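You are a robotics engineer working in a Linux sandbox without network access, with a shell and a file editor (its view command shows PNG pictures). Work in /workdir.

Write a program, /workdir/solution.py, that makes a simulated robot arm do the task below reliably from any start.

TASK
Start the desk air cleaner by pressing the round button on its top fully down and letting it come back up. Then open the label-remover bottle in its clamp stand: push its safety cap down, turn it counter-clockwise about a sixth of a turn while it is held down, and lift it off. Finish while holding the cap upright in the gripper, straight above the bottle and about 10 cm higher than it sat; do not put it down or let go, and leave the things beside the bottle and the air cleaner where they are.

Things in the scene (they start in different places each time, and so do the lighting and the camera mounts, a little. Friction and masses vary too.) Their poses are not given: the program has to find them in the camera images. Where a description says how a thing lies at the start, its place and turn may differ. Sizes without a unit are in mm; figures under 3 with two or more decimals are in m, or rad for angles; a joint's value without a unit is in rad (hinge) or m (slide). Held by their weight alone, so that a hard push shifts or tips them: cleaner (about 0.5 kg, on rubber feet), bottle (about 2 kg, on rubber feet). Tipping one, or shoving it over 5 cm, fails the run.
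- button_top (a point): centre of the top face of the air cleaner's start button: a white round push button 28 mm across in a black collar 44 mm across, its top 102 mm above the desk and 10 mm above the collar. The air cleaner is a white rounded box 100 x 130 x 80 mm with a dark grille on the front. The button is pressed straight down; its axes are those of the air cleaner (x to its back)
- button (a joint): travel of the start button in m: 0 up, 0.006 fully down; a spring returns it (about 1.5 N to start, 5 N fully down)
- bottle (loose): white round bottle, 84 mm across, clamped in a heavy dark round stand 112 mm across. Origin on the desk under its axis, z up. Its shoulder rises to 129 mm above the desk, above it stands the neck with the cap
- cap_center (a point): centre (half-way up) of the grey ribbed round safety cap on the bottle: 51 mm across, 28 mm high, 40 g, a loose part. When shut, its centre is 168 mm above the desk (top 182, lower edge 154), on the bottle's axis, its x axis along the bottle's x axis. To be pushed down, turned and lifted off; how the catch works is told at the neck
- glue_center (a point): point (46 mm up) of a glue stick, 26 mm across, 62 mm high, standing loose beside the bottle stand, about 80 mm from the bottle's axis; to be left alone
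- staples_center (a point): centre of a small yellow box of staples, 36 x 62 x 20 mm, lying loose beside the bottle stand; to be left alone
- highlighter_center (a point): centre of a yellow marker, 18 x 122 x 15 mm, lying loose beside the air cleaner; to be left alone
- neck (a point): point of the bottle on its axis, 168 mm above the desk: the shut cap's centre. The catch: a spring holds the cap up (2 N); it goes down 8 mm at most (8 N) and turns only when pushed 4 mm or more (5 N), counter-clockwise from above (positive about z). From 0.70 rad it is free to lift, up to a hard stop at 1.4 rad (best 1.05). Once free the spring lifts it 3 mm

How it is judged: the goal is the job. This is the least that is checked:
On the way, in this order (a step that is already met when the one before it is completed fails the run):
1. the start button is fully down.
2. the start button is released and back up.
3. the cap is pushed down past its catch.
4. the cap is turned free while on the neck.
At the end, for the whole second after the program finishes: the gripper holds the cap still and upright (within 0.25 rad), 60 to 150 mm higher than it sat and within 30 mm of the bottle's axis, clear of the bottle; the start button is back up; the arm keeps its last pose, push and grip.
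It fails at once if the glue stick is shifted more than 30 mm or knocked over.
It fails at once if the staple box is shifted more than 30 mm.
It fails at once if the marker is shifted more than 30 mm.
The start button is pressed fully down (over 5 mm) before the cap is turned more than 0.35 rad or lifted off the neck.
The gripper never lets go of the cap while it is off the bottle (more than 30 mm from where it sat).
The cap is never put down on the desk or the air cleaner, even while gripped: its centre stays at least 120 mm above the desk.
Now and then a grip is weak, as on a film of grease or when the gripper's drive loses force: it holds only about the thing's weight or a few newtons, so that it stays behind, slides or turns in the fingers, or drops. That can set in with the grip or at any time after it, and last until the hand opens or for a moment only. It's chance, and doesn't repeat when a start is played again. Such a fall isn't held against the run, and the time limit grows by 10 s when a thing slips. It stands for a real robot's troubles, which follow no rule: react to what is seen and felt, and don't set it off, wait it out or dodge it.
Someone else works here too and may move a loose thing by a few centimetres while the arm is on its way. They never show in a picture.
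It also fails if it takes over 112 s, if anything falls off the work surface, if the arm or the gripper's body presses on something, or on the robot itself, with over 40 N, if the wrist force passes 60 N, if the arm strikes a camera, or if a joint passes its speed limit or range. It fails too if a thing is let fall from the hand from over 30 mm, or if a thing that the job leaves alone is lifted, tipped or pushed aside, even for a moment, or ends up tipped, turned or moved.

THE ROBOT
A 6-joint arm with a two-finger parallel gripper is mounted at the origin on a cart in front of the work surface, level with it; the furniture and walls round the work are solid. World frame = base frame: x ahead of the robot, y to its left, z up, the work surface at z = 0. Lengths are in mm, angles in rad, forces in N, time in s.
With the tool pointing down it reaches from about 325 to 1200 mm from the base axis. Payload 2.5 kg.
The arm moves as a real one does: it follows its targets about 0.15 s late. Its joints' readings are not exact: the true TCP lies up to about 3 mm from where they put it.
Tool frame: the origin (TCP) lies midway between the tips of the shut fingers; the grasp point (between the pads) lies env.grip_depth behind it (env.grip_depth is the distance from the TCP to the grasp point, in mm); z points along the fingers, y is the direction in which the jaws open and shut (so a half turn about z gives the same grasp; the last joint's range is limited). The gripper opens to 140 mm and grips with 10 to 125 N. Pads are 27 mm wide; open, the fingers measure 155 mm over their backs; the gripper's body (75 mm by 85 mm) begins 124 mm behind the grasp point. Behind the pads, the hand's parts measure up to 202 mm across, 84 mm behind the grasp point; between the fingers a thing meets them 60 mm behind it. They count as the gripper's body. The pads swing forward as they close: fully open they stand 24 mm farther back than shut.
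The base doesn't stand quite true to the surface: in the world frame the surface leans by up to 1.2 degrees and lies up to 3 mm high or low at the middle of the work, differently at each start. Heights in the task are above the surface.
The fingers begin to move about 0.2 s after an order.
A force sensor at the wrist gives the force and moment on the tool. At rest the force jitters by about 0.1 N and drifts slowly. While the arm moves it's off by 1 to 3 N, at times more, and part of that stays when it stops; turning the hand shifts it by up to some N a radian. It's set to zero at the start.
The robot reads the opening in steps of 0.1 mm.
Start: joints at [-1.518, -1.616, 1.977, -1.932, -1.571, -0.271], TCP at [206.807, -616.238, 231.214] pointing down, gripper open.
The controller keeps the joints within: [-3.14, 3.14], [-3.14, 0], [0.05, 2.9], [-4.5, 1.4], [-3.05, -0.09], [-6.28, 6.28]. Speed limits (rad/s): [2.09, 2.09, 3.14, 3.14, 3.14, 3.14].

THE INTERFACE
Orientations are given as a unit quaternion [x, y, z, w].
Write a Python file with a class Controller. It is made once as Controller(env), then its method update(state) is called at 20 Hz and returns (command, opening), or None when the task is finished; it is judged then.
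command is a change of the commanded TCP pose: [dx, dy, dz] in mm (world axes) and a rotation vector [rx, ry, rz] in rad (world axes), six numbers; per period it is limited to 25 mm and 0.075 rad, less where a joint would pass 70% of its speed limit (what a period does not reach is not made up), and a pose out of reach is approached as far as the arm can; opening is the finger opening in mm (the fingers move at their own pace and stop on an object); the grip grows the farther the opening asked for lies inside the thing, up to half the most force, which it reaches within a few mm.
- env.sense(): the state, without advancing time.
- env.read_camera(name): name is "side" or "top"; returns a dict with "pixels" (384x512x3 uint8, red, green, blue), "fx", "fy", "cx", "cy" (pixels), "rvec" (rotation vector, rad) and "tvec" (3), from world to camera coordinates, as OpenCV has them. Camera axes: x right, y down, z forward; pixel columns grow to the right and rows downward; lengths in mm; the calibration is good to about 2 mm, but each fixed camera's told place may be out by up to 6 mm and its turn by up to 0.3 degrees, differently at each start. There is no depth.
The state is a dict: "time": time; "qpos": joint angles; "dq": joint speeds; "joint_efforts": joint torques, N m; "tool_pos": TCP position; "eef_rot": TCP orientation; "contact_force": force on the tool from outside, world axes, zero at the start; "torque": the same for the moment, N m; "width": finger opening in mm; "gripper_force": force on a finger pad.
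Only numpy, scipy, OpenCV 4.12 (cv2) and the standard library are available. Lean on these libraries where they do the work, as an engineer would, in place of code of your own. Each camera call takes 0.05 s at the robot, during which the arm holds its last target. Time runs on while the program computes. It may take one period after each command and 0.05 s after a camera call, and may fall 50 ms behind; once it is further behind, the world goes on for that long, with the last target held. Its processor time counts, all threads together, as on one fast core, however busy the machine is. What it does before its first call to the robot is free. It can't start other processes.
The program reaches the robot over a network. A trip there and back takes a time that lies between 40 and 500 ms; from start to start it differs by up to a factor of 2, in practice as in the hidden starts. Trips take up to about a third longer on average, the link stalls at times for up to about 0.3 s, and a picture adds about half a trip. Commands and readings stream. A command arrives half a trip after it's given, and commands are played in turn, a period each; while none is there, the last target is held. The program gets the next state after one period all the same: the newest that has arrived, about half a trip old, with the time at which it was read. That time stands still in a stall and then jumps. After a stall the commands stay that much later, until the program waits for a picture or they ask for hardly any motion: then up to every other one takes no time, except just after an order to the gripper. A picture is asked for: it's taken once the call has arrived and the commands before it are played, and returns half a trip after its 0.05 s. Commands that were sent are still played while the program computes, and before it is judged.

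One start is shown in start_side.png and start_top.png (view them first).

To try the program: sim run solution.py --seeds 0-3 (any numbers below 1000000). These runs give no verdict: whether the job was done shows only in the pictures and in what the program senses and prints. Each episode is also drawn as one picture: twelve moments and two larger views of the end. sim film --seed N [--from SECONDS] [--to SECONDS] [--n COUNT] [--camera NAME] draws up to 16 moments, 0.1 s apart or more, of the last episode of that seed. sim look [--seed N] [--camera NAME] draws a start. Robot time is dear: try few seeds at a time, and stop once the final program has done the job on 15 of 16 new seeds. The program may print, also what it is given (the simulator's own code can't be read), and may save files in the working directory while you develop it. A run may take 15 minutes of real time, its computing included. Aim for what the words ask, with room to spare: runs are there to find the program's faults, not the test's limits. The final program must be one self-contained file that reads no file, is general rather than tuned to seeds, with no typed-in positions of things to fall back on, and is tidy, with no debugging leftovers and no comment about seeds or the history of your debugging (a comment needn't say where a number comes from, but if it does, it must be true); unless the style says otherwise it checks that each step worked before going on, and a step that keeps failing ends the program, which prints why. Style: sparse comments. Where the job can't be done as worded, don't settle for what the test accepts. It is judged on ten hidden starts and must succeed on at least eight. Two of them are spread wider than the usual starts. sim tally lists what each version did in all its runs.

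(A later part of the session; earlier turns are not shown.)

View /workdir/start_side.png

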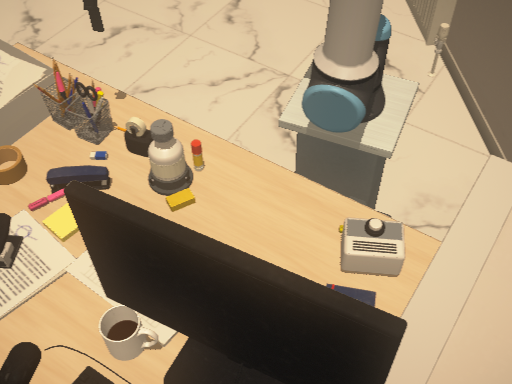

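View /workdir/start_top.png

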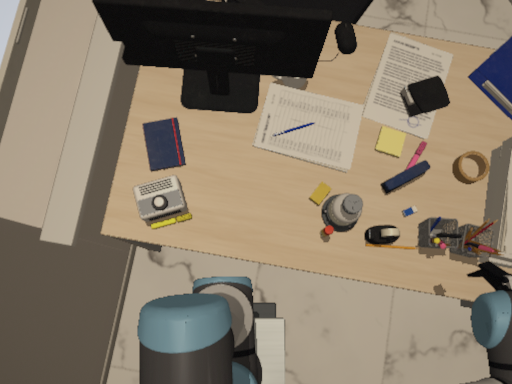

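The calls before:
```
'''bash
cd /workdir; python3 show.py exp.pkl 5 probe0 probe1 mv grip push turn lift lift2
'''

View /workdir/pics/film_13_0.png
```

```text
probe0  38.88 z 153.0 p  547.9   41.0  153.0 y 0.30 F  -8.4  -5.3   0.1 T -0.16  0.29  0.08 o 78.0 w 90.0 g  0.0
probe0  39.18 z 153.0 p  547.9   41.0  153.0 y 0.30 F  -8.4  -5.2   0.2 T -0.16  0.28  0.08 o 78.0 w 90.0 g  0.0
probe0  39.46 z 153.0 p  547.9   41.0  153.0 y 0.30 F  -8.3  -5.1   0.0 T -0.17  0.28  0.08 o 78.0 w 84.1 g  0.0
probe0  39.67 z 153.0 p  547.9   41.0  153.0 y 0.30 F  -8.3  -5.2   0.2 T -0.16  0.28  0.08 o 78.0 w 78.0 g  0.0
probe0  39.85 z 153.0 p  547.9   41.0  153.0 y 0.30 F  -8.4  -5.2   0.1 T -0.16  0.29  0.08 o 77.0 w 78.0 g  0.0
probe0  40.19 z 153.0 p  547.9   41.0  153.0 y 0.30 F  -8.3  -5.2   0.2 T -0.16  0.28  0.08 o 76.0 w 78.0 g  0.0
probe0  40.43 z 153.0 p  547.9   41.0  153.0 y 0.30 F  -8.4  -5.2   0.2 T -0.16  0.28  0.08 o 75.0 w 78.0 g  0.0
probe0  40.70 z 153.0 p  547.9   41.0  153.0 y 0.30 F  -8.3  -5.2   0.1 T -0.16  0.28  0.08 o 74.0 w 77.1 g  0.0
probe0  40.94 z 153.0 p  547.9   41.0  153.0 y 0.30 F  -8.4  -5.1   0.2 T -0.15  0.28  0.08 o 73.0 w 76.1 g  0.0
probe0  41.20 z 153.0 p  547.9   41.0  153.0 y 0.30 F  -8.4  -5.1   0.1 T -0.16  0.28  0.08 o 72.0 w 75.0 g  0.0
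probe0  41.46 z 153.0 p  547.9   41.0  153.0 y 0.30 F  -8.4  -5.2   0.0 T -0.16  0.28  0.08 o 71.0 w 74.3 g  0.0
probe0  41.70 z 153.0 p  547.9   41.0  153.0 y 0.30 F  -8.3  -5.1   0.2 T -0.15  0.28  0.08 o 70.0 w 73.4 g  0.0
probe0  41.91 z 153.0 p  547.9   41.0  153.0 y 0.30 F  -8.4  -5.1   0.2 T -0.16  0.28  0.08 o 69.0 w 72.5 g  0.0
probe0  42.21 z 153.0 p  547.9   41.0  153.0 y 0.30 F  -8.3  -5.0   0.1 T -0.16  0.28  0.08 o 68.0 w 71.3 g  0.0
probe0  42.34 z 153.0 p  547.9   41.0  153.0 y 0.30 F  -8.4  -5.2   0.1 T -0.16  0.28  0.08 o 67.0 w 70.8 g  0.0
probe0  42.61 z 153.0 p  547.9   41.0  153.0 y 0.30 F  -8.5  -5.1   0.2 T -0.16  0.28  0.08 o 66.0 w 69.7 g  0.0
probe0  42.95 z 153.0 p  547.9   41.0  153.0 y 0.30 F  -8.3  -5.1   0.2 T -0.16  0.28  0.08 o 65.0 w 68.4 g  0.0
probe0  43.19 z 153.0 p  547.9   41.0  153.0 y 0.30 F  -8.4  -5.1   0.1 T -0.16  0.29  0.08 o 64.0 w 67.4 g  0.0
probe0  43.38 z 153.0 p  547.9   41.0  153.0 y 0.30 F  -8.4  -5.1   0.1 T -0.16  0.28  0.09 o 63.0 w 66.7 g  0.0
probe0  43.70 z 153.0 p  547.9   41.0  153.0 y 0.30 F  -8.4  -5.1   0.1 T -0.16  0.28  0.09 o 62.0 w 65.5 g  0.0
probe0  43.88 z 153.0 p  547.9   41.0  153.0 y 0.30 F  -8.4  -5.2   0.1 T -0.16  0.29  0.08 o 61.0 w 64.6 g  0.0
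probe0  44.17 z 153.0 p  547.9   41.0  153.0 y 0.30 F  -8.3  -5.0   0.2 T -0.16  0.28  0.08 o 60.0 w 63.4 g  0.0
probe0  44.45 z 153.0 p  547.9   41.0  153.0 y 0.30 F  -8.5  -5.1   0.1 T -0.15  0.28  0.08 o 59.0 w 62.4 g  0.0
probe0  44.67 z 153.0 p  547.9   41.0  153.0 y 0.30 F  -8.4  -5.1   0.1 T -0.16  0.29  0.08 o 58.0 w 61.5 g  0.0
probe0  44.88 z 153.0 p  547.9   41.0  153.0 y 0.30 F  -8.4  -5.2   0.2 T -0.16  0.29  0.08 o 57.0 w 60.6 g  0.0
probe0  45.13 z 153.0 p  547.9   41.0  153.0 y 0.30 F  -8.4  -5.2   0.2 T -0.16  0.28  0.08 o 56.0 w 59.7 g  0.0
probe0  45.42 z 153.0 p  547.9   41.0  153.0 y 0.30 F  -8.4  -5.2   0.1 T -0.15  0.28  0.08 o 55.0 w 58.4 g  0.0
probe0  45.66 z 153.0 p  547.9   41.0  153.0 y 0.30 F  -8.4  -5.2   0.1 T -0.16  0.28  0.08 o 54.0 w 57.5 g  0.0
probe0  45.95 z 153.0 p  547.9   41.0  153.0 y 0.30 F  -8.4  -5.2   0.1 T -0.16  0.29  0.08 o 53.0 w 56.4 g  0.0
probe0  46.19 z 153.0 p  547.9   41.0  153.0 y 0.30 F  -8.4  -5.2   0.1 T -0.16  0.28  0.09 o 52.0 w 55.4 g  0.0
probe0  46.42 z 153.0 p  547.9   41.0  153.0 y 0.30 F  -8.4  -5.1   0.1 T -0.16  0.29  0.09 o 51.0 w 54.4 g  0.0
probe0  46.68 z 153.0 p  547.9   41.0  153.0 y 0.30 F  -8.5  -5.2   0.1 T -0.15  0.29  0.08 o 50.0 w 53.5 g  0.0
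probe0  46.91 z 153.0 p  547.9   41.0  153.0 y 0.30 F  -8.4  -5.2   0.2 T -0.20  0.28  0.08 o 49.0 w 52.6 g  0.1
probe0  47.12 z 153.0 p  548.0   40.9  153.1 y 0.30 F  -8.4  -6.1   0.5 T -0.51  0.23  0.08 o 48.6 w 51.8 g  0.5
probe0  47.38 z 153.0 p  548.0   40.9  153.1 y 0.30 F  -8.7  -5.6   1.7 T -0.36  0.36  0.08 o 48.6 w 51.1 g  6.8
probe0  47.60 z 153.0 p  548.0   40.9  153.1 y 0.30 F  -8.6  -5.7   1.7 T -0.36  0.35  0.08 o 48.6 w 50.5 g 18.1
probe0  47.93 z 153.0 p  548.0   40.9  153.1 y 0.30 F  -8.5  -5.8   1.8 T -0.38  0.36  0.08 o 48.6 w 49.9 g 33.4
probe0  48.14 z 153.0 p  548.0   40.9  153.1 y 0.30 F  -8.7  -5.8   1.8 T -0.38  0.36  0.09 o 80.0 w 49.9 g 33.4
probe0  48.44 z 153.0 p  548.0   40.9  153.1 y 0.30 F  -8.6  -5.8   1.8 T -0.38  0.36  0.08 o 80.0 w 49.9 g 33.4
probe0  48.65 z 153.0 p  548.0   40.9  153.1 y 0.30 F  -8.6  -5.8   1.9 T -0.38  0.35  0.08 o 80.0 w 49.9 g 33.4
mv      48.96 z 153.0 p  547.9   41.0  153.0 y 0.30 F  -8.4  -5.1   0.3 T -0.15  0.29  0.08 o 80.0 w 80.0 g  0.0
mv      49.17 z 153.0 p  547.9   41.0  153.0 y 0.30 F  -8.4  -4.9   0.2 T -0.15  0.28  0.08 o 80.0 w 80.0 g  0.0
mv      49.44 z 153.0 p  547.9   41.0  153.0 y 0.30 F  -8.4  -5.1   0.3 T -0.15  0.29  0.08 o 80.0 w 80.0 g  0.0
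mv      49.70 z 153.0 p  547.9   41.0  153.0 y 0.28 F  -8.2  -5.2   0.3 T -0.15  0.28  0.08 o 80.0 w 80.0 g  0.0
mv      49.95 z 153.0 p  547.9   41.0  153.0 y 0.22 F  -8.3  -4.6   0.2 T -0.15  0.27  0.08 o 80.0 w 80.0 g  0.0
mv      50.19 z 153.0 p  547.9   41.1  153.0 y 0.13 F  -8.1  -4.0   0.1 T -0.12  0.27  0.07 o 80.0 w 80.0 g  0.0
mv      50.38 z 153.0 p  547.9   41.1  153.0 y 0.02 F  -7.2  -3.4  -0.1 T -0.10  0.25  0.06 o 80.0 w 80.0 g  0.0
mv      50.70 z 153.0 p  547.8   41.2  153.0 y-0.17 F  -6.9  -2.2   0.4 T -0.06  0.23  0.05 o 80.0 w 80.0 g  0.0
mv      50.96 z 153.0 p  547.8   41.3  153.0 y-0.36 F  -6.0  -1.3   0.0 T -0.03  0.20  0.03 o 80.0 w 80.0 g  0.0
mv      51.08 z 153.0 p  547.8   41.3  153.0 y-0.46 F  -5.7  -1.2  -0.2 T -0.03  0.18  0.03 o 80.0 w 80.0 g  0.0
mv      51.46 z 153.0 p  547.8   41.4  153.0 y-0.75 F  -3.5   0.0  -0.2 T  0.02  0.12  0.02 o 80.0 w 80.0 g  0.0
mv      51.63 z 153.0 p  547.8   41.5  153.0 y-0.87 F  -2.8   0.2   0.1 T  0.02  0.09  0.01 o 80.0 w 80.0 g  0.0
mv      51.91 z 153.0 p  547.7   41.5  153.0 y-1.05 F  -1.9   0.4  -0.3 T  0.02  0.06  0.01 o 80.0 w 80.0 g  0.0
mv      52.17 z 153.0 p  547.7   41.6  153.0 y-1.17 F  -0.5   0.3  -0.3 T  0.02  0.02 -0.00 o 80.0 w 80.0 g  0.0
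mv      52.39 z 153.0 p  547.7   41.6  153.0 y-1.24 F  -0.3  -0.1  -0.1 T  0.01  0.00 -0.01 o 80.0 w 80.0 g  0.0
mv      52.68 z 153.0 p  547.7   41.6  153.0 y-1.27 F   0.2  -0.1  -0.1 T  0.01 -0.01 -0.00 o 80.0 w 80.0 g  0.0
mv      52.90 z 153.0 p  547.7   41.6  153.0 y-1.27 F   0.2  -0.1  -0.2 T  0.02 -0.01  0.01 o 80.0 w 80.0 g  0.0
probe1  53.14 z 153.0 p  547.7   41.6  153.0 y-1.27 F   0.3   0.0  -0.2 T  0.02 -0.01  0.00 o 78.0 w 80.0 g  0.0
probe1  53.40 z 153.0 p  547.7   41.6  153.0 y-1.27 F   0.3  -0.1  -0.3 T  0.01 -0.01  0.00 o 78.0 w 80.0 g  0.0
probe1  53.60 z 153.0 p  547.7   41.6  153.0 y-1.27 F   0.3  -0.0  -0.1 T  0.01 -0.01  0.00 o 78.0 w 80.0 g  0.0
probe1  53.96 z 153.0 p  547.7   41.6  153.0 y-1.27 F   0.2  -0.1  -0.1 T  0.01 -0.01 -0.00 o 78.0 w 78.0 g  0.0
probe1  54.20 z 153.0 p  547.7   41.6  153.0 y-1.27 F   0.3  -0.0  -0.1 T  0.01 -0.01  0.00 o 77.4 w 78.0 g  0.0
probe1  54.44 z 153.0 p  547.7   41.6  153.0 y-1.27 F   0.4  -0.0  -0.1 T  0.02 -0.01 -0.00 o 76.4 w 78.0 g  0.0
probe1  54.63 z 153.0 p  547.7   41.6  153.0 y-1.27 F   0.3  -0.1  -0.1 T  0.02 -0.01 -0.00 o 75.4 w 78.0 g  0.0
probe1  54.79 z 153.0 p  547.7   41.6  153.0 y-1.27 F   0.3  -0.1  -0.2 T  0.01 -0.01  0.00 o 74.4 w 77.9 g  0.0
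probe1  55.12 z 153.0 p  547.7   41.6  153.0 y-1.27 F   0.2  -0.0  -0.1 T  0.02 -0.01  0.00 o 73.4 w 76.8 g  0.0
probe1  55.43 z 153.0 p  547.7   41.6  153.0 y-1.27 F   0.2  -0.1  -0.2 T  0.02 -0.01  0.00 o 72.4 w 75.5 g  0.0
probe1  55.69 z 153.0 p  547.7   41.6  153.0 y-1.27 F   0.3  -0.0  -0.0 T  0.02 -0.00 -0.00 o 71.4 w 74.7 g  0.0
probe1  55.93 z 153.0 p  547.7   41.6  153.0 y-1.27 F   0.2  -0.0  -0.1 T  0.01 -0.02 -0.00 o 70.4 w 73.7 g  0.0
probe1  56.21 z 153.0 p  547.7   41.6  153.0 y-1.27 F   0.3  -0.1  -0.1 T  0.02 -0.01 -0.00 o 69.4 w 72.6 g  0.0
probe1  56.29 z 153.0 p  547.7   41.6  153.0 y-1.27 F   0.2  -0.1  -0.2 T  0.01 -0.01 -0.00 o 68.4 w 72.2 g  0.0
probe1  56.69 z 153.0 p  547.7   41.6  153.0 y-1.27 F   0.3  -0.1  -0.2 T  0.01 -0.01 -0.00 o 67.4 w 70.7 g  0.0
probe1  56.92 z 153.0 p  547.7   41.6  153.0 y-1.27 F   0.3  -0.1  -0.1 T  0.01 -0.01  0.00 o 66.4 w 69.8 g  0.0
probe1  57.14 z 153.0 p  547.7   41.6  153.0 y-1.27 F   0.3  -0.0  -0.1 T  0.01 -0.01 -0.00 o 65.4 w 68.8 g  0.0
probe1  57.42 z 153.0 p  547.7   41.6  153.0 y-1.27 F   0.2   0.0  -0.1 T  0.01 -0.01  0.01 o 64.4 w 67.8 g  0.0
probe1  57.65 z 153.0 p  547.7   41.6  153.0 y-1.27 F   0.3  -0.0  -0.1 T  0.02 -0.02  0.00 o 63.4 w 66.8 g  0.0
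probe1  57.96 z 153.0 p  547.7   41.6  153.0 y-1.27 F   0.2  -0.0  -0.1 T  0.01 -0.01 -0.00 o 62.4 w 65.6 g  0.0
probe1  58.21 z 153.0 p  547.7   41.6  153.0 y-1.27 F   0.2  -0.1  -0.1 T  0.01 -0.01 -0.00 o 61.4 w 64.6 g  0.0
probe1  58.45 z 153.0 p  547.7   41.6  153.0 y-1.27 F   0.2   0.0  -0.1 T  0.02 -0.00  0.00 o 60.4 w 63.6 g  0.0
probe1  58.71 z 153.0 p  547.7   41.6  153.0 y-1.27 F   0.3   0.1  -0.2 T  0.02 -0.01 -0.01 o 59.4 w 62.7 g  0.0
probe1  58.94 z 153.0 p  547.7   41.6  153.0 y-1.27 F   0.3   0.1  -0.0 T  0.02 -0.01 -0.00 o 58.4 w 61.7 g  0.0
probe1  59.13 z 153.0 p  547.7   41.6  153.0 y-1.27 F   0.3   0.1   0.0 T  0.02 -0.01  0.00 o 57.4 w 60.9 g  0.0
probe1  59.45 z 153.0 p  547.7   41.6  153.0 y-1.27 F   0.2   0.0  -0.1 T  0.01 -0.02  0.00 o 56.4 w 59.7 g  0.0
probe1  59.59 z 153.0 p  547.7   41.6  153.0 y-1.27 F   0.3   0.0  -0.1 T  0.02 -0.02 -0.00 o 55.4 w 59.0 g  0.0
probe1  59.94 z 153.0 p  547.7   41.6  153.0 y-1.27 F   0.3  -0.0  -0.2 T  0.02 -0.01  0.00 o 54.4 w 57.7 g  0.0
probe1  60.17 z 153.0 p  547.7   41.6  153.0 y-1.27 F   0.3  -0.0  -0.1 T  0.02 -0.02 -0.00 o 53.4 w 56.9 g  0.0
probe1  60.45 z 153.0 p  547.7   41.6  153.0 y-1.27 F   0.2   0.1  -0.1 T  0.01 -0.01  0.00 o 52.4 w 55.7 g  0.0
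probe1  60.68 z 153.0 p  547.7   41.6  153.0 y-1.27 F   0.4   0.0  -0.1 T  0.02 -0.01 -0.00 o 51.4 w 54.7 g  0.0
probe1  60.92 z 153.0 p  547.7   41.6  153.0 y-1.27 F   0.4  -0.0  -0.1 T  0.02 -0.01 -0.00 o 50.4 w 53.8 g  0.0
probe1  61.21 z 153.0 p  547.7   41.6  153.0 y-1.27 F   0.4  -0.0  -0.1 T  0.01 -0.01 -0.01 o 49.4 w 52.6 g  0.0
probe1  61.37 z 153.0 p  547.7   41.6  153.0 y-1.27 F   0.4  -0.1  -0.2 T  0.02 -0.02 -0.00 o 48.4 w 52.0 g  0.0
probe1  61.62 z 153.0 p  547.7   41.6  153.0 y-1.27 F  -0.6   0.1   1.0 T  0.00  0.26  0.00 o 47.4 w 51.2 g  4.3
probe1  61.93 z 153.0 p  547.8   41.6  153.1 y-1.27 F  -0.4   0.1   1.4 T  0.02  0.22  0.01 o 47.4 w 50.3 g 19.4
probe1  62.21 z 153.0 p  547.8   41.6  153.1 y-1.27 F  -0.4   0.1   1.5 T  0.01  0.23  0.00 o 47.4 w 49.9 g 33.2
probe1  62.42 z 153.0 p  547.8   41.6  153.1 y-1.27 F  -0.6   0.1   1.5 T  0.01  0.25  0.01 o 47.4 w 49.4 g 43.7
probe1  62.67 z 153.0 p  547.7   41.6  153.0 y-1.27 F   0.4   0.2  -0.1 T  0.05 -0.13  0.01 o 47.4 w 50.8 g  3.7
probe1  62.93 z 153.0 p  547.7   41.6  153.0 y-1.27 F   0.4   0.2  -0.0 T  0.04 -0.11  0.01 o 80.0 w 50.9 g  3.2
probe1  63.12 z 153.0 p  547.8   41.6  153.0 y-1.27 F  -0.0   0.3   1.7 T  0.10  0.10  0.01 o 80.0 w 49.2 g 46.0
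probe1  63.37 z 153.0 p  547.8   41.6  153.1 y-1.27 F  -0.4   0.4   1.7 T  0.10  0.19  0.01 o 80.0 w 49.1 g 48.7
mv      63.70 z 153.0 p  547.7   41.6  153.0 y-1.27 F   0.3   0.1  -0.1 T  0.02 -0.00 -0.00 o 80.0 w 80.0 g  0.0
mv      63.95 z 153.0 p  547.7   41.6  153.0 y-1.27 F   0.3   0.0  -0.1 T  0.02 -0.01  0.00 o 80.0 w 80.0 g  0.0
mv      64.18 z 153.0 p  547.7   41.6  153.0 y-1.27 F   0.1   0.0  -0.1 T  0.01 -0.00 -0.00 o 80.0 w 80.0 g  0.0
mv      64.45 z 153.0 p  547.8   41.6  153.0 y-1.27 F   0.2  -0.0   0.0 T  0.02 -0.02 -0.00 o 80.0 w 80.0 g  0.0
mv      64.62 z 153.0 p  547.8   41.6  153.0 y-1.27 F   0.2  -0.1   0.0 T  0.02 -0.01 -0.00 o 80.0 w 80.0 g  0.0
grip    64.94 z 153.0 p  547.8   41.6  153.0 y-1.27 F   0.2  -0.0  -0.0 T  0.02 -0.01 -0.01 o 59.4 w 80.0 g  0.0
grip    65.08 z 153.0 p  547.8   41.6  153.0 y-1.27 F   0.2   0.1   0.1 T  0.01 -0.00  0.01 o 57.9 w 80.0 g  0.0
grip    65.42 z 153.0 p  547.8   41.6  153.0 y-1.27 F   0.1  -0.0  -0.0 T  0.02 -0.01  0.00 o 56.4 w 80.0 g  0.0
grip    65.57 z 153.0 p  547.8   41.6  153.0 y-1.27 F   0.2   0.0   0.1 T  0.01 -0.01 -0.00 o 54.9 w 79.1 g  0.0
grip    65.93 z 153.0 p  547.8   41.6  153.0 y-1.27 F   0.2   0.0   0.1 T  0.01 -0.01  0.00 o 53.4 w 58.0 g  0.0
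grip    66.16 z 153.0 p  547.8   41.6  153.0 y-1.27 F   0.2  -0.1   0.0 T  0.02 -0.01  0.00 o 51.9 w 57.0 g  0.0
grip    66.29 z 153.0 p  547.8   41.6  153.0 y-1.27 F   0.2  -0.1   0.1 T  0.01 -0.01 -0.00 o 50.4 w 56.4 g  0.0
grip    66.68 z 153.0 p  547.8   41.6  153.0 y-1.27 F   0.2  -0.1   0.1 T  0.01 -0.00 -0.00 o 48.9 w 54.1 g  0.0
grip    66.94 z 153.0 p  547.8   41.6  153.0 y-1.27 F   0.2   0.0   0.1 T  0.02 -0.01 -0.00 o 47.4 w 52.5 g  0.0
grip    67.14 z 153.0 p  547.8   41.6  153.0 y-1.27 F   0.2  -0.1   0.1 T  0.01 -0.01  0.01 o 45.9 w 51.3 g  0.0
grip    67.35 z 153.0 p  547.8   41.6  153.1 y-1.27 F  -0.6  -0.2   1.8 T -0.02  0.22  0.00 o 44.4 w 50.6 g 12.2
grip    67.65 z 153.0 p  547.9   41.6  153.1 y-1.27 F  -0.5  -0.1   1.8 T -0.01  0.24  0.00 o 42.9 w 49.6 g 36.4
grip    67.96 z 153.0 p  547.9   41.6  153.1 y-1.27 F  -0.6  -0.2   2.0 T  0.00  0.25 -0.00 o 42.3 w 48.8 g 61.0
grip    68.21 z 153.0 p  547.9   41.6  153.1 y-1.27 F  -0.5  -0.1   2.0 T -0.01  0.23 -0.01 o 42.3 w 48.6 g 61.7
grip    68.42 z 153.0 p  547.9   41.6  153.1 y-1.27 F  -0.6  -0.0   1.9 T  0.00  0.24  0.00 o 42.3 w 48.6 g 61.7
grip    68.71 z 153.0 p  547.9   41.6  153.1 y-1.27 F  -0.6  -0.1   2.0 T -0.00  0.24  0.00 o 42.3 w 48.6 g 61.7
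grip    68.96 z 153.0 p  547.9   41.6  153.1 y-1.27 F  -0.7  -0.2   2.0 T -0.01  0.24 -0.00 o 42.3 w 48.6 g 61.7
grip    69.20 z 153.0 p  547.9   41.6  153.1 y-1.27 F  -0.6  -0.2   1.9 T -0.01  0.23 -0.00 o 42.3 w 48.6 g 61.7
push    69.43 z 152.7 p  547.9   41.6  153.1 y-1.27 F  -0.6  -0.1   2.0 T -0.00  0.23 -0.00 o 42.3 w 48.6 g 61.7
push    69.69 z 152.2 p  547.9   41.6  153.1 y-1.27 F  -0.6  -0.2   2.0 T -0.00  0.23 -0.00 o 42.3 w 48.6 g 61.7
push    69.92 z 151.7 p  547.9   41.6  153.1 y-1.27 F  -0.6  -0.2   2.1 T  0.00  0.25  0.00 o 42.3 w 48.6 g 61.7
push    70.19 z 151.2 p  547.9   41.6  152.7 y-1.27 F  -0.5  -0.1   2.3 T  0.02  0.26  0.01 o 42.3 w 48.6 g 61.8
push    70.45 z 150.7 p  547.9   41.6  152.2 y-1.27 F  -0.8   0.2   2.7 T  0.05  0.31 -0.00 o 42.3 w 48.6 g 61.8
push    70.70 z 150.2 p  547.9   41.6  151.8 y-1.27 F  -0.9   0.3   3.1 T  0.06  0.35 -0.00 o 42.3 w 48.6 g 61.8
push    70.95 z 149.7 p  547.9   41.6  151.4 y-1.27 F  -1.1   0.1   3.2 T  0.07  0.40 -0.00 o 42.3 w 48.6 g 61.8
push    71.21 z 149.2 p  547.9   41.6  150.8 y-1.27 F  -1.2   0.2   3.5 T  0.09  0.42 -0.00 o 42.3 w 48.6 g 61.8
push    71.44 z 148.7 p  547.9   41.6  150.3 y-1.27 F  -1.2   0.3   4.0 T  0.12  0.47 -0.01 o 42.3 w 48.6 g 61.8
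push    71.71 z 148.2 p  547.9   41.6  149.8 y-1.27 F  -1.4   0.3   4.2 T  0.14  0.54 -0.00 o 42.3 w 48.6 g 61.9
push    71.96 z 147.7 p  548.0   41.6  149.3 y-1.27 F  -1.5   0.4   4.5 T  0.15  0.55 -0.00 o 42.3 w 48.6 g 61.9
push    72.20 z 147.2 p  548.0   41.6  149.0 y-1.27 F  -1.6   0.6   4.8 T  0.18  0.61 -0.01 o 42.3 w 48.6 g 61.9
push    72.35 z 146.7 p  548.0   41.6  148.7 y-1.27 F  -1.6   0.4   4.9 T  0.17  0.61 -0.00 o 42.3 w 48.6 g 61.9
push    72.68 z 146.2 p  548.0   41.6  148.0 y-1.27 F  -1.8   0.6   5.5 T  0.20  0.66 -0.00 o 42.3 w 48.6 g 62.0
push    72.88 z 145.7 p  548.0   41.6  147.6 y-1.27 F  -1.9   0.8   5.8 T  0.21  0.70 -0.00 o 42.3 w 48.6 g 62.0
push    73.15 z 145.4 p  548.0   41.6  147.1 y-1.27 F  -2.1   0.9   6.1 T  0.24  0.77 -0.00 o 42.3 w 48.6 g 62.1
push    73.41 z 145.4 p  548.0   41.6  146.5 y-1.27 F  -2.3   0.6   6.5 T  0.25  0.78 -0.01 o 42.3 w 48.6 g 62.1
push    73.70 z 145.4 p  548.1   41.6  146.0 y-1.27 F  -2.5   0.9   6.9 T  0.27  0.85 -0.00 o 42.3 w 48.6 g 62.2
push    73.92 z 145.4 p  548.1   41.6  145.8 y-1.27 F  -2.6   0.9   6.9 T  0.29  0.88 -0.01 o 42.3 w 48.6 g 62.2
push    74.20 z 145.4 p  548.1   41.6  145.8 y-1.27 F  -2.7   1.0   6.9 T  0.29  0.89 -0.00 o 42.3 w 48.6 g 62.2
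turn    74.38 z 145.4 p  548.1   41.6  145.8 y-1.27 F  -2.7   0.8   7.0 T  0.29  0.89 -0.00 o 42.3 w 48.6 g 62.2
turn    74.67 z 145.4 p  548.1   41.6  145.8 y-1.27 F  -2.8   1.0   7.0 T  0.29  0.89 -0.00 o 42.3 w 48.6 g 62.2
turn    74.96 z 145.4 p  548.1   41.6  145.8 y-1.27 F  -2.5   0.8   6.9 T  0.26  0.80 -0.00 o 42.3 w 48.6 g 62.2
turn    75.20 z 145.4 p  548.2   41.6  145.9 y-1.26 F  -1.3   0.5   6.8 T  0.14  0.43 -0.02 o 42.3 w 48.6 g 62.2
turn    75.46 z 145.4 p  548.3   41.5  146.0 y-1.21 F  -1.0   0.3   6.9 T  0.06  0.18 -0.02 o 42.3 w 48.6 g 62.2
turn    75.67 z 145.4 p  548.3   41.5  146.0 y-1.16 F  -0.9   0.1   7.0 T  0.03  0.11 -0.02 o 42.3 w 48.6 g 62.2
turn    75.88 z 145.4 p  548.3   41.5  146.0 y-1.08 F  -1.4   0.3   7.0 T  0.02  0.08 -0.01 o 42.3 w 48.6 g 62.3
turn    76.18 z 145.4 p  548.3   41.5  146.0 y-0.96 F  -2.2  -0.1   6.4 T -0.03  0.09 -0.00 o 42.3 w 48.6 g 62.3
turn    76.36 z 145.4 p  548.4   41.5  146.0 y-0.88 F  -2.8   0.2   6.8 T -0.06  0.10 -0.00 o 42.3 w 48.6 g 62.2
turn    76.60 z 145.4 p  548.4   41.5  146.0 y-0.76 F  -4.1  -0.3   6.6 T -0.08  0.11  0.00 o 42.3 w 48.6 g 62.2
turn    76.88 z 145.4 p  548.4   41.5  146.0 y-0.63 F  -4.8  -0.8   6.7 T -0.12  0.13  0.01 o 42.3 w 48.6 g 62.2
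turn    77.13 z 145.4 p  548.4   41.5  146.0 y-0.51 F  -5.1  -1.0   6.6 T -0.13  0.14  0.01 o 42.3 w 48.6 g 62.2
turn    77.42 z 145.4 p  548.4   41.5  146.0 y-0.43 F  -5.6  -1.5   6.8 T -0.14  0.16  0.03 o 42.3 w 48.6 g 62.2
turn    77.65 z 145.4 p  548.4   41.5  146.0 y-0.35 F  -6.3  -1.6   6.5 T -0.18  0.22  0.03 o 42.3 w 48.6 g 62.2
turn    77.95 z 145.4 p  548.4   41.5  146.0 y-0.27 F  -6.4  -2.1   7.0 T -0.19  0.21  0.03 o 42.3 w 48.6 g 62.2
turn    78.20 z 145.4 p  548.4   41.5  146.0 y-0.23 F  -6.7  -2.2   6.7 T -0.18  0.19  0.03 o 42.3 w 48.6 g 62.2
turn    78.33 z 145.4 p  548.4   41.5  146.0 y-0.22 F  -6.4  -2.4   6.7 T -0.19  0.18  0.03 o 42.3 w 48.6 g 62.2
turn    78.59 z 145.4 p  548.4   41.5  146.0 y-0.22 F  -6.7  -2.4   6.8 T -0.19  0.18  0.03 o 42.3 w 48.6 g 62.2
lift    78.80 z 146.2 p  548.4   41.5  146.0 y-0.22 F  -6.5  -2.3   6.7 T -0.19  0.18  0.04 o 42.3 w 48.6 g 62.2
lift    79.17 z 147.2 p  548.4   41.5  146.0 y-0.22 F  -6.7  -2.4   6.8 T -0.19  0.19  0.03 o 42.3 w 48.6 g 62.2
lift    79.46 z 148.2 p  548.4   41.5  146.0 y-0.22 F  -6.7  -2.3   6.8 T -0.19  0.19  0.03 o 42.3 w 48.6 g 62.2
lift    79.67 z 149.2 p  548.4   41.5  146.4 y-0.22 F  -6.5  -2.4   6.6 T -0.21  0.14  0.03 o 42.3 w 48.6 g 62.2
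lift    79.95 z 150.2 p  548.3   41.5  147.4 y-0.22 F  -6.2  -2.6   5.8 T -0.28  0.03  0.03 o 42.3 w 48.6 g 62.2
lift    80.18 z 151.2 p  548.3   41.5  148.3 y-0.22 F  -5.8  -2.7   4.9 T -0.30 -0.07  0.04 o 42.3 w 48.6 g 62.2
lift    80.41 z 152.2 p  548.3   41.5  149.2 y-0.22 F  -5.3  -2.9   4.5 T -0.34 -0.17  0.03 o 42.3 w 48.6 g 62.2
lift    80.63 z 153.2 p  548.3   41.5  150.0 y-0.22 F  -5.3  -2.9   3.9 T -0.36 -0.23  0.04 o 42.3 w 48.6 g 62.1
lift    80.92 z 154.2 p  548.2   41.5  151.1 y-0.22 F  -5.7  -2.5   3.2 T -0.21 -0.12  0.05 o 42.3 w 48.6 g 62.0
lift    81.12 z 155.2 p  548.2   41.5  151.8 y-0.22 F  -5.9  -2.5   2.7 T -0.18 -0.10  0.04 o 42.3 w 48.6 g 61.9
lift    81.44 z 156.2 p  548.1   41.6  153.0 y-0.22 F  -6.0  -2.0   1.8 T -0.12 -0.02  0.05 o 42.3 w 48.6 g 61.9
lift    81.67 z 157.2 p  548.0   41.6  153.9 y-0.22 F  -6.3  -2.0   1.5 T -0.10  0.02  0.05 o 42.3 w 48.6 g 61.8
lift    81.79 z 158.2 p  547.9   41.6  154.3 y-0.22 F  -6.3  -1.9   1.2 T -0.09  0.05  0.05 o 42.3 w 48.6 g 61.8
lift    82.17 z 159.2 p  547.8   41.6  155.7 y-0.22 F  -6.6  -2.2   0.1 T -0.07  0.18  0.05 o 42.3 w 48.6 g 61.9
lift    82.35 z 160.2 p  547.8   41.6  156.4 y-0.22 F  -6.6  -2.0  -0.3 T -0.05  0.23  0.05 o 42.3 w 48.6 g 61.9
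lift    82.68 z 161.2 p  547.8   41.6  157.7 y-0.22 F  -6.6  -2.0  -0.1 T -0.05  0.22  0.05 o 42.3 w 48.6 g 61.9
lift    82.88 z 162.2 p  547.8   41.6  158.5 y-0.22 F  -6.5  -2.2  -0.1 T -0.05  0.22  0.04 o 42.3 w 48.6 g 61.9
lift    83.09 z 163.2 p  547.8   41.6  159.4 y-0.22 F  -6.5  -2.1  -0.3 T -0.06  0.22  0.05 o 42.3 w 48.6 g 61.9
lift    83.41 z 164.2 p  547.8   41.6  160.6 y-0.22 F  -6.6  -2.0  -0.2 T -0.05  0.22  0.05 o 42.3 w 48.6 g 61.9
lift    83.61 z 165.2 p  547.8   41.6  161.4 y-0.22 F  -6.5  -1.9  -0.4 T -0.05  0.21  0.05 o 42.3 w 48.6 g 61.9
lift    83.94 z 166.2 p  547.8   41.6  162.8 y-0.22 F  -6.6  -1.8  -0.3 T -0.04  0.22  0.05 o 42.3 w 48.6 g 61.9
lift    84.15 z 167.2 p  547.8   41.6  163.6 y-0.22 F  -6.6  -1.8  -0.6 T -0.05  0.23  0.05 o 42.3 w 48.6 g 61.9
lift    84.40 z 167.2 p  547.8   41.6  164.6 y-0.22 F  -6.7  -1.9  -0.4 T -0.05  0.22  0.05 o 42.3 w 48.6 g 61.9
lift    84.68 z 167.2 p  547.8   41.6  165.7 y-0.22 F  -6.8  -2.0  -0.5 T -0.06  0.22  0.05 o 42.3 w 48.6 g 62.0
lift    84.91 z 167.2 p  547.8   41.6  166.6 y-0.22 F  -6.6  -2.1  -0.4 T -0.06  0.23  0.05 o 42.3 w 48.6 g 62.0
lift    85.19 z 167.2 p  547.8   41.6  167.2 y-0.22 F  -6.7  -2.3  -0.4 T -0.06  0.22  0.04 o 42.3 w 48.6 g 61.9
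lift2   85.44 z 172.2 p  547.8   41.6  167.2 y-0.22 F  -6.6  -2.3  -0.5 T -0.05  0.22  0.04 o 42.3 w 48.6 g 62.0
lift2   85.65 z 185.1 p  547.8   41.6  167.2 y-0.22 F  -6.7  -2.4  -0.5 T -0.06  0.22  0.05 o 42.3 w 48.6 g 62.0
lift2   85.84 z 202.6 p  547.8   41.6  167.2 y-0.22 F  -6.6  -2.3  -0.5 T -0.06  0.23  0.05 o 42.3 w 48.6 g 62.0
lift2   86.14 z 221.3 p  547.7   41.7  170.6 y-0.22 F  -6.4  -2.0  -1.2 T -0.06  0.22  0.04 o 42.3 w 48.6 g 62.0
lift2   86.44 z 238.1 p  547.7   41.6  184.7 y-0.22 F  -6.8  -2.3   0.2 T -0.06  0.22  0.04 o 42.3 w 48.6 g 61.9
lift2   86.70 z 249.7 p  547.9   41.6  197.8 y-0.22 F  -6.6  -2.0  -0.2 T -0.05  0.22  0.04 o 42.3 w 48.6 g 61.9
lift2   86.79 z 253.0 p  547.7   41.7  200.3 y-0.22 F  -7.1  -2.1  -1.2 T -0.06  0.24  0.04 o 42.3 w 48.6 g 61.9
lift2   87.10 z 253.0 p  547.8   41.6  221.1 y-0.22 F  -6.6  -1.9   0.0 T -0.05  0.22  0.05 o 42.3 w 48.6 g 61.9
lift2   87.42 z 253.0 p  547.8   41.6  241.5 y-0.22 F  -6.9  -1.9  -0.7 T -0.06  0.22  0.05 o 42.3 w 48.6 g 61.9
lift2   87.70 z 253.0 p  547.8   41.6  251.6 y-0.22 F  -6.5  -2.0   0.1 T -0.05  0.22  0.04 o 42.3 w 48.6 g 62.0
lift2   87.87 z 253.0 p  547.8   41.6  252.8 y-0.22 F  -6.7  -2.3  -0.4 T -0.05  0.22  0.05 o 42.3 w 48.6 g 62.0
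```

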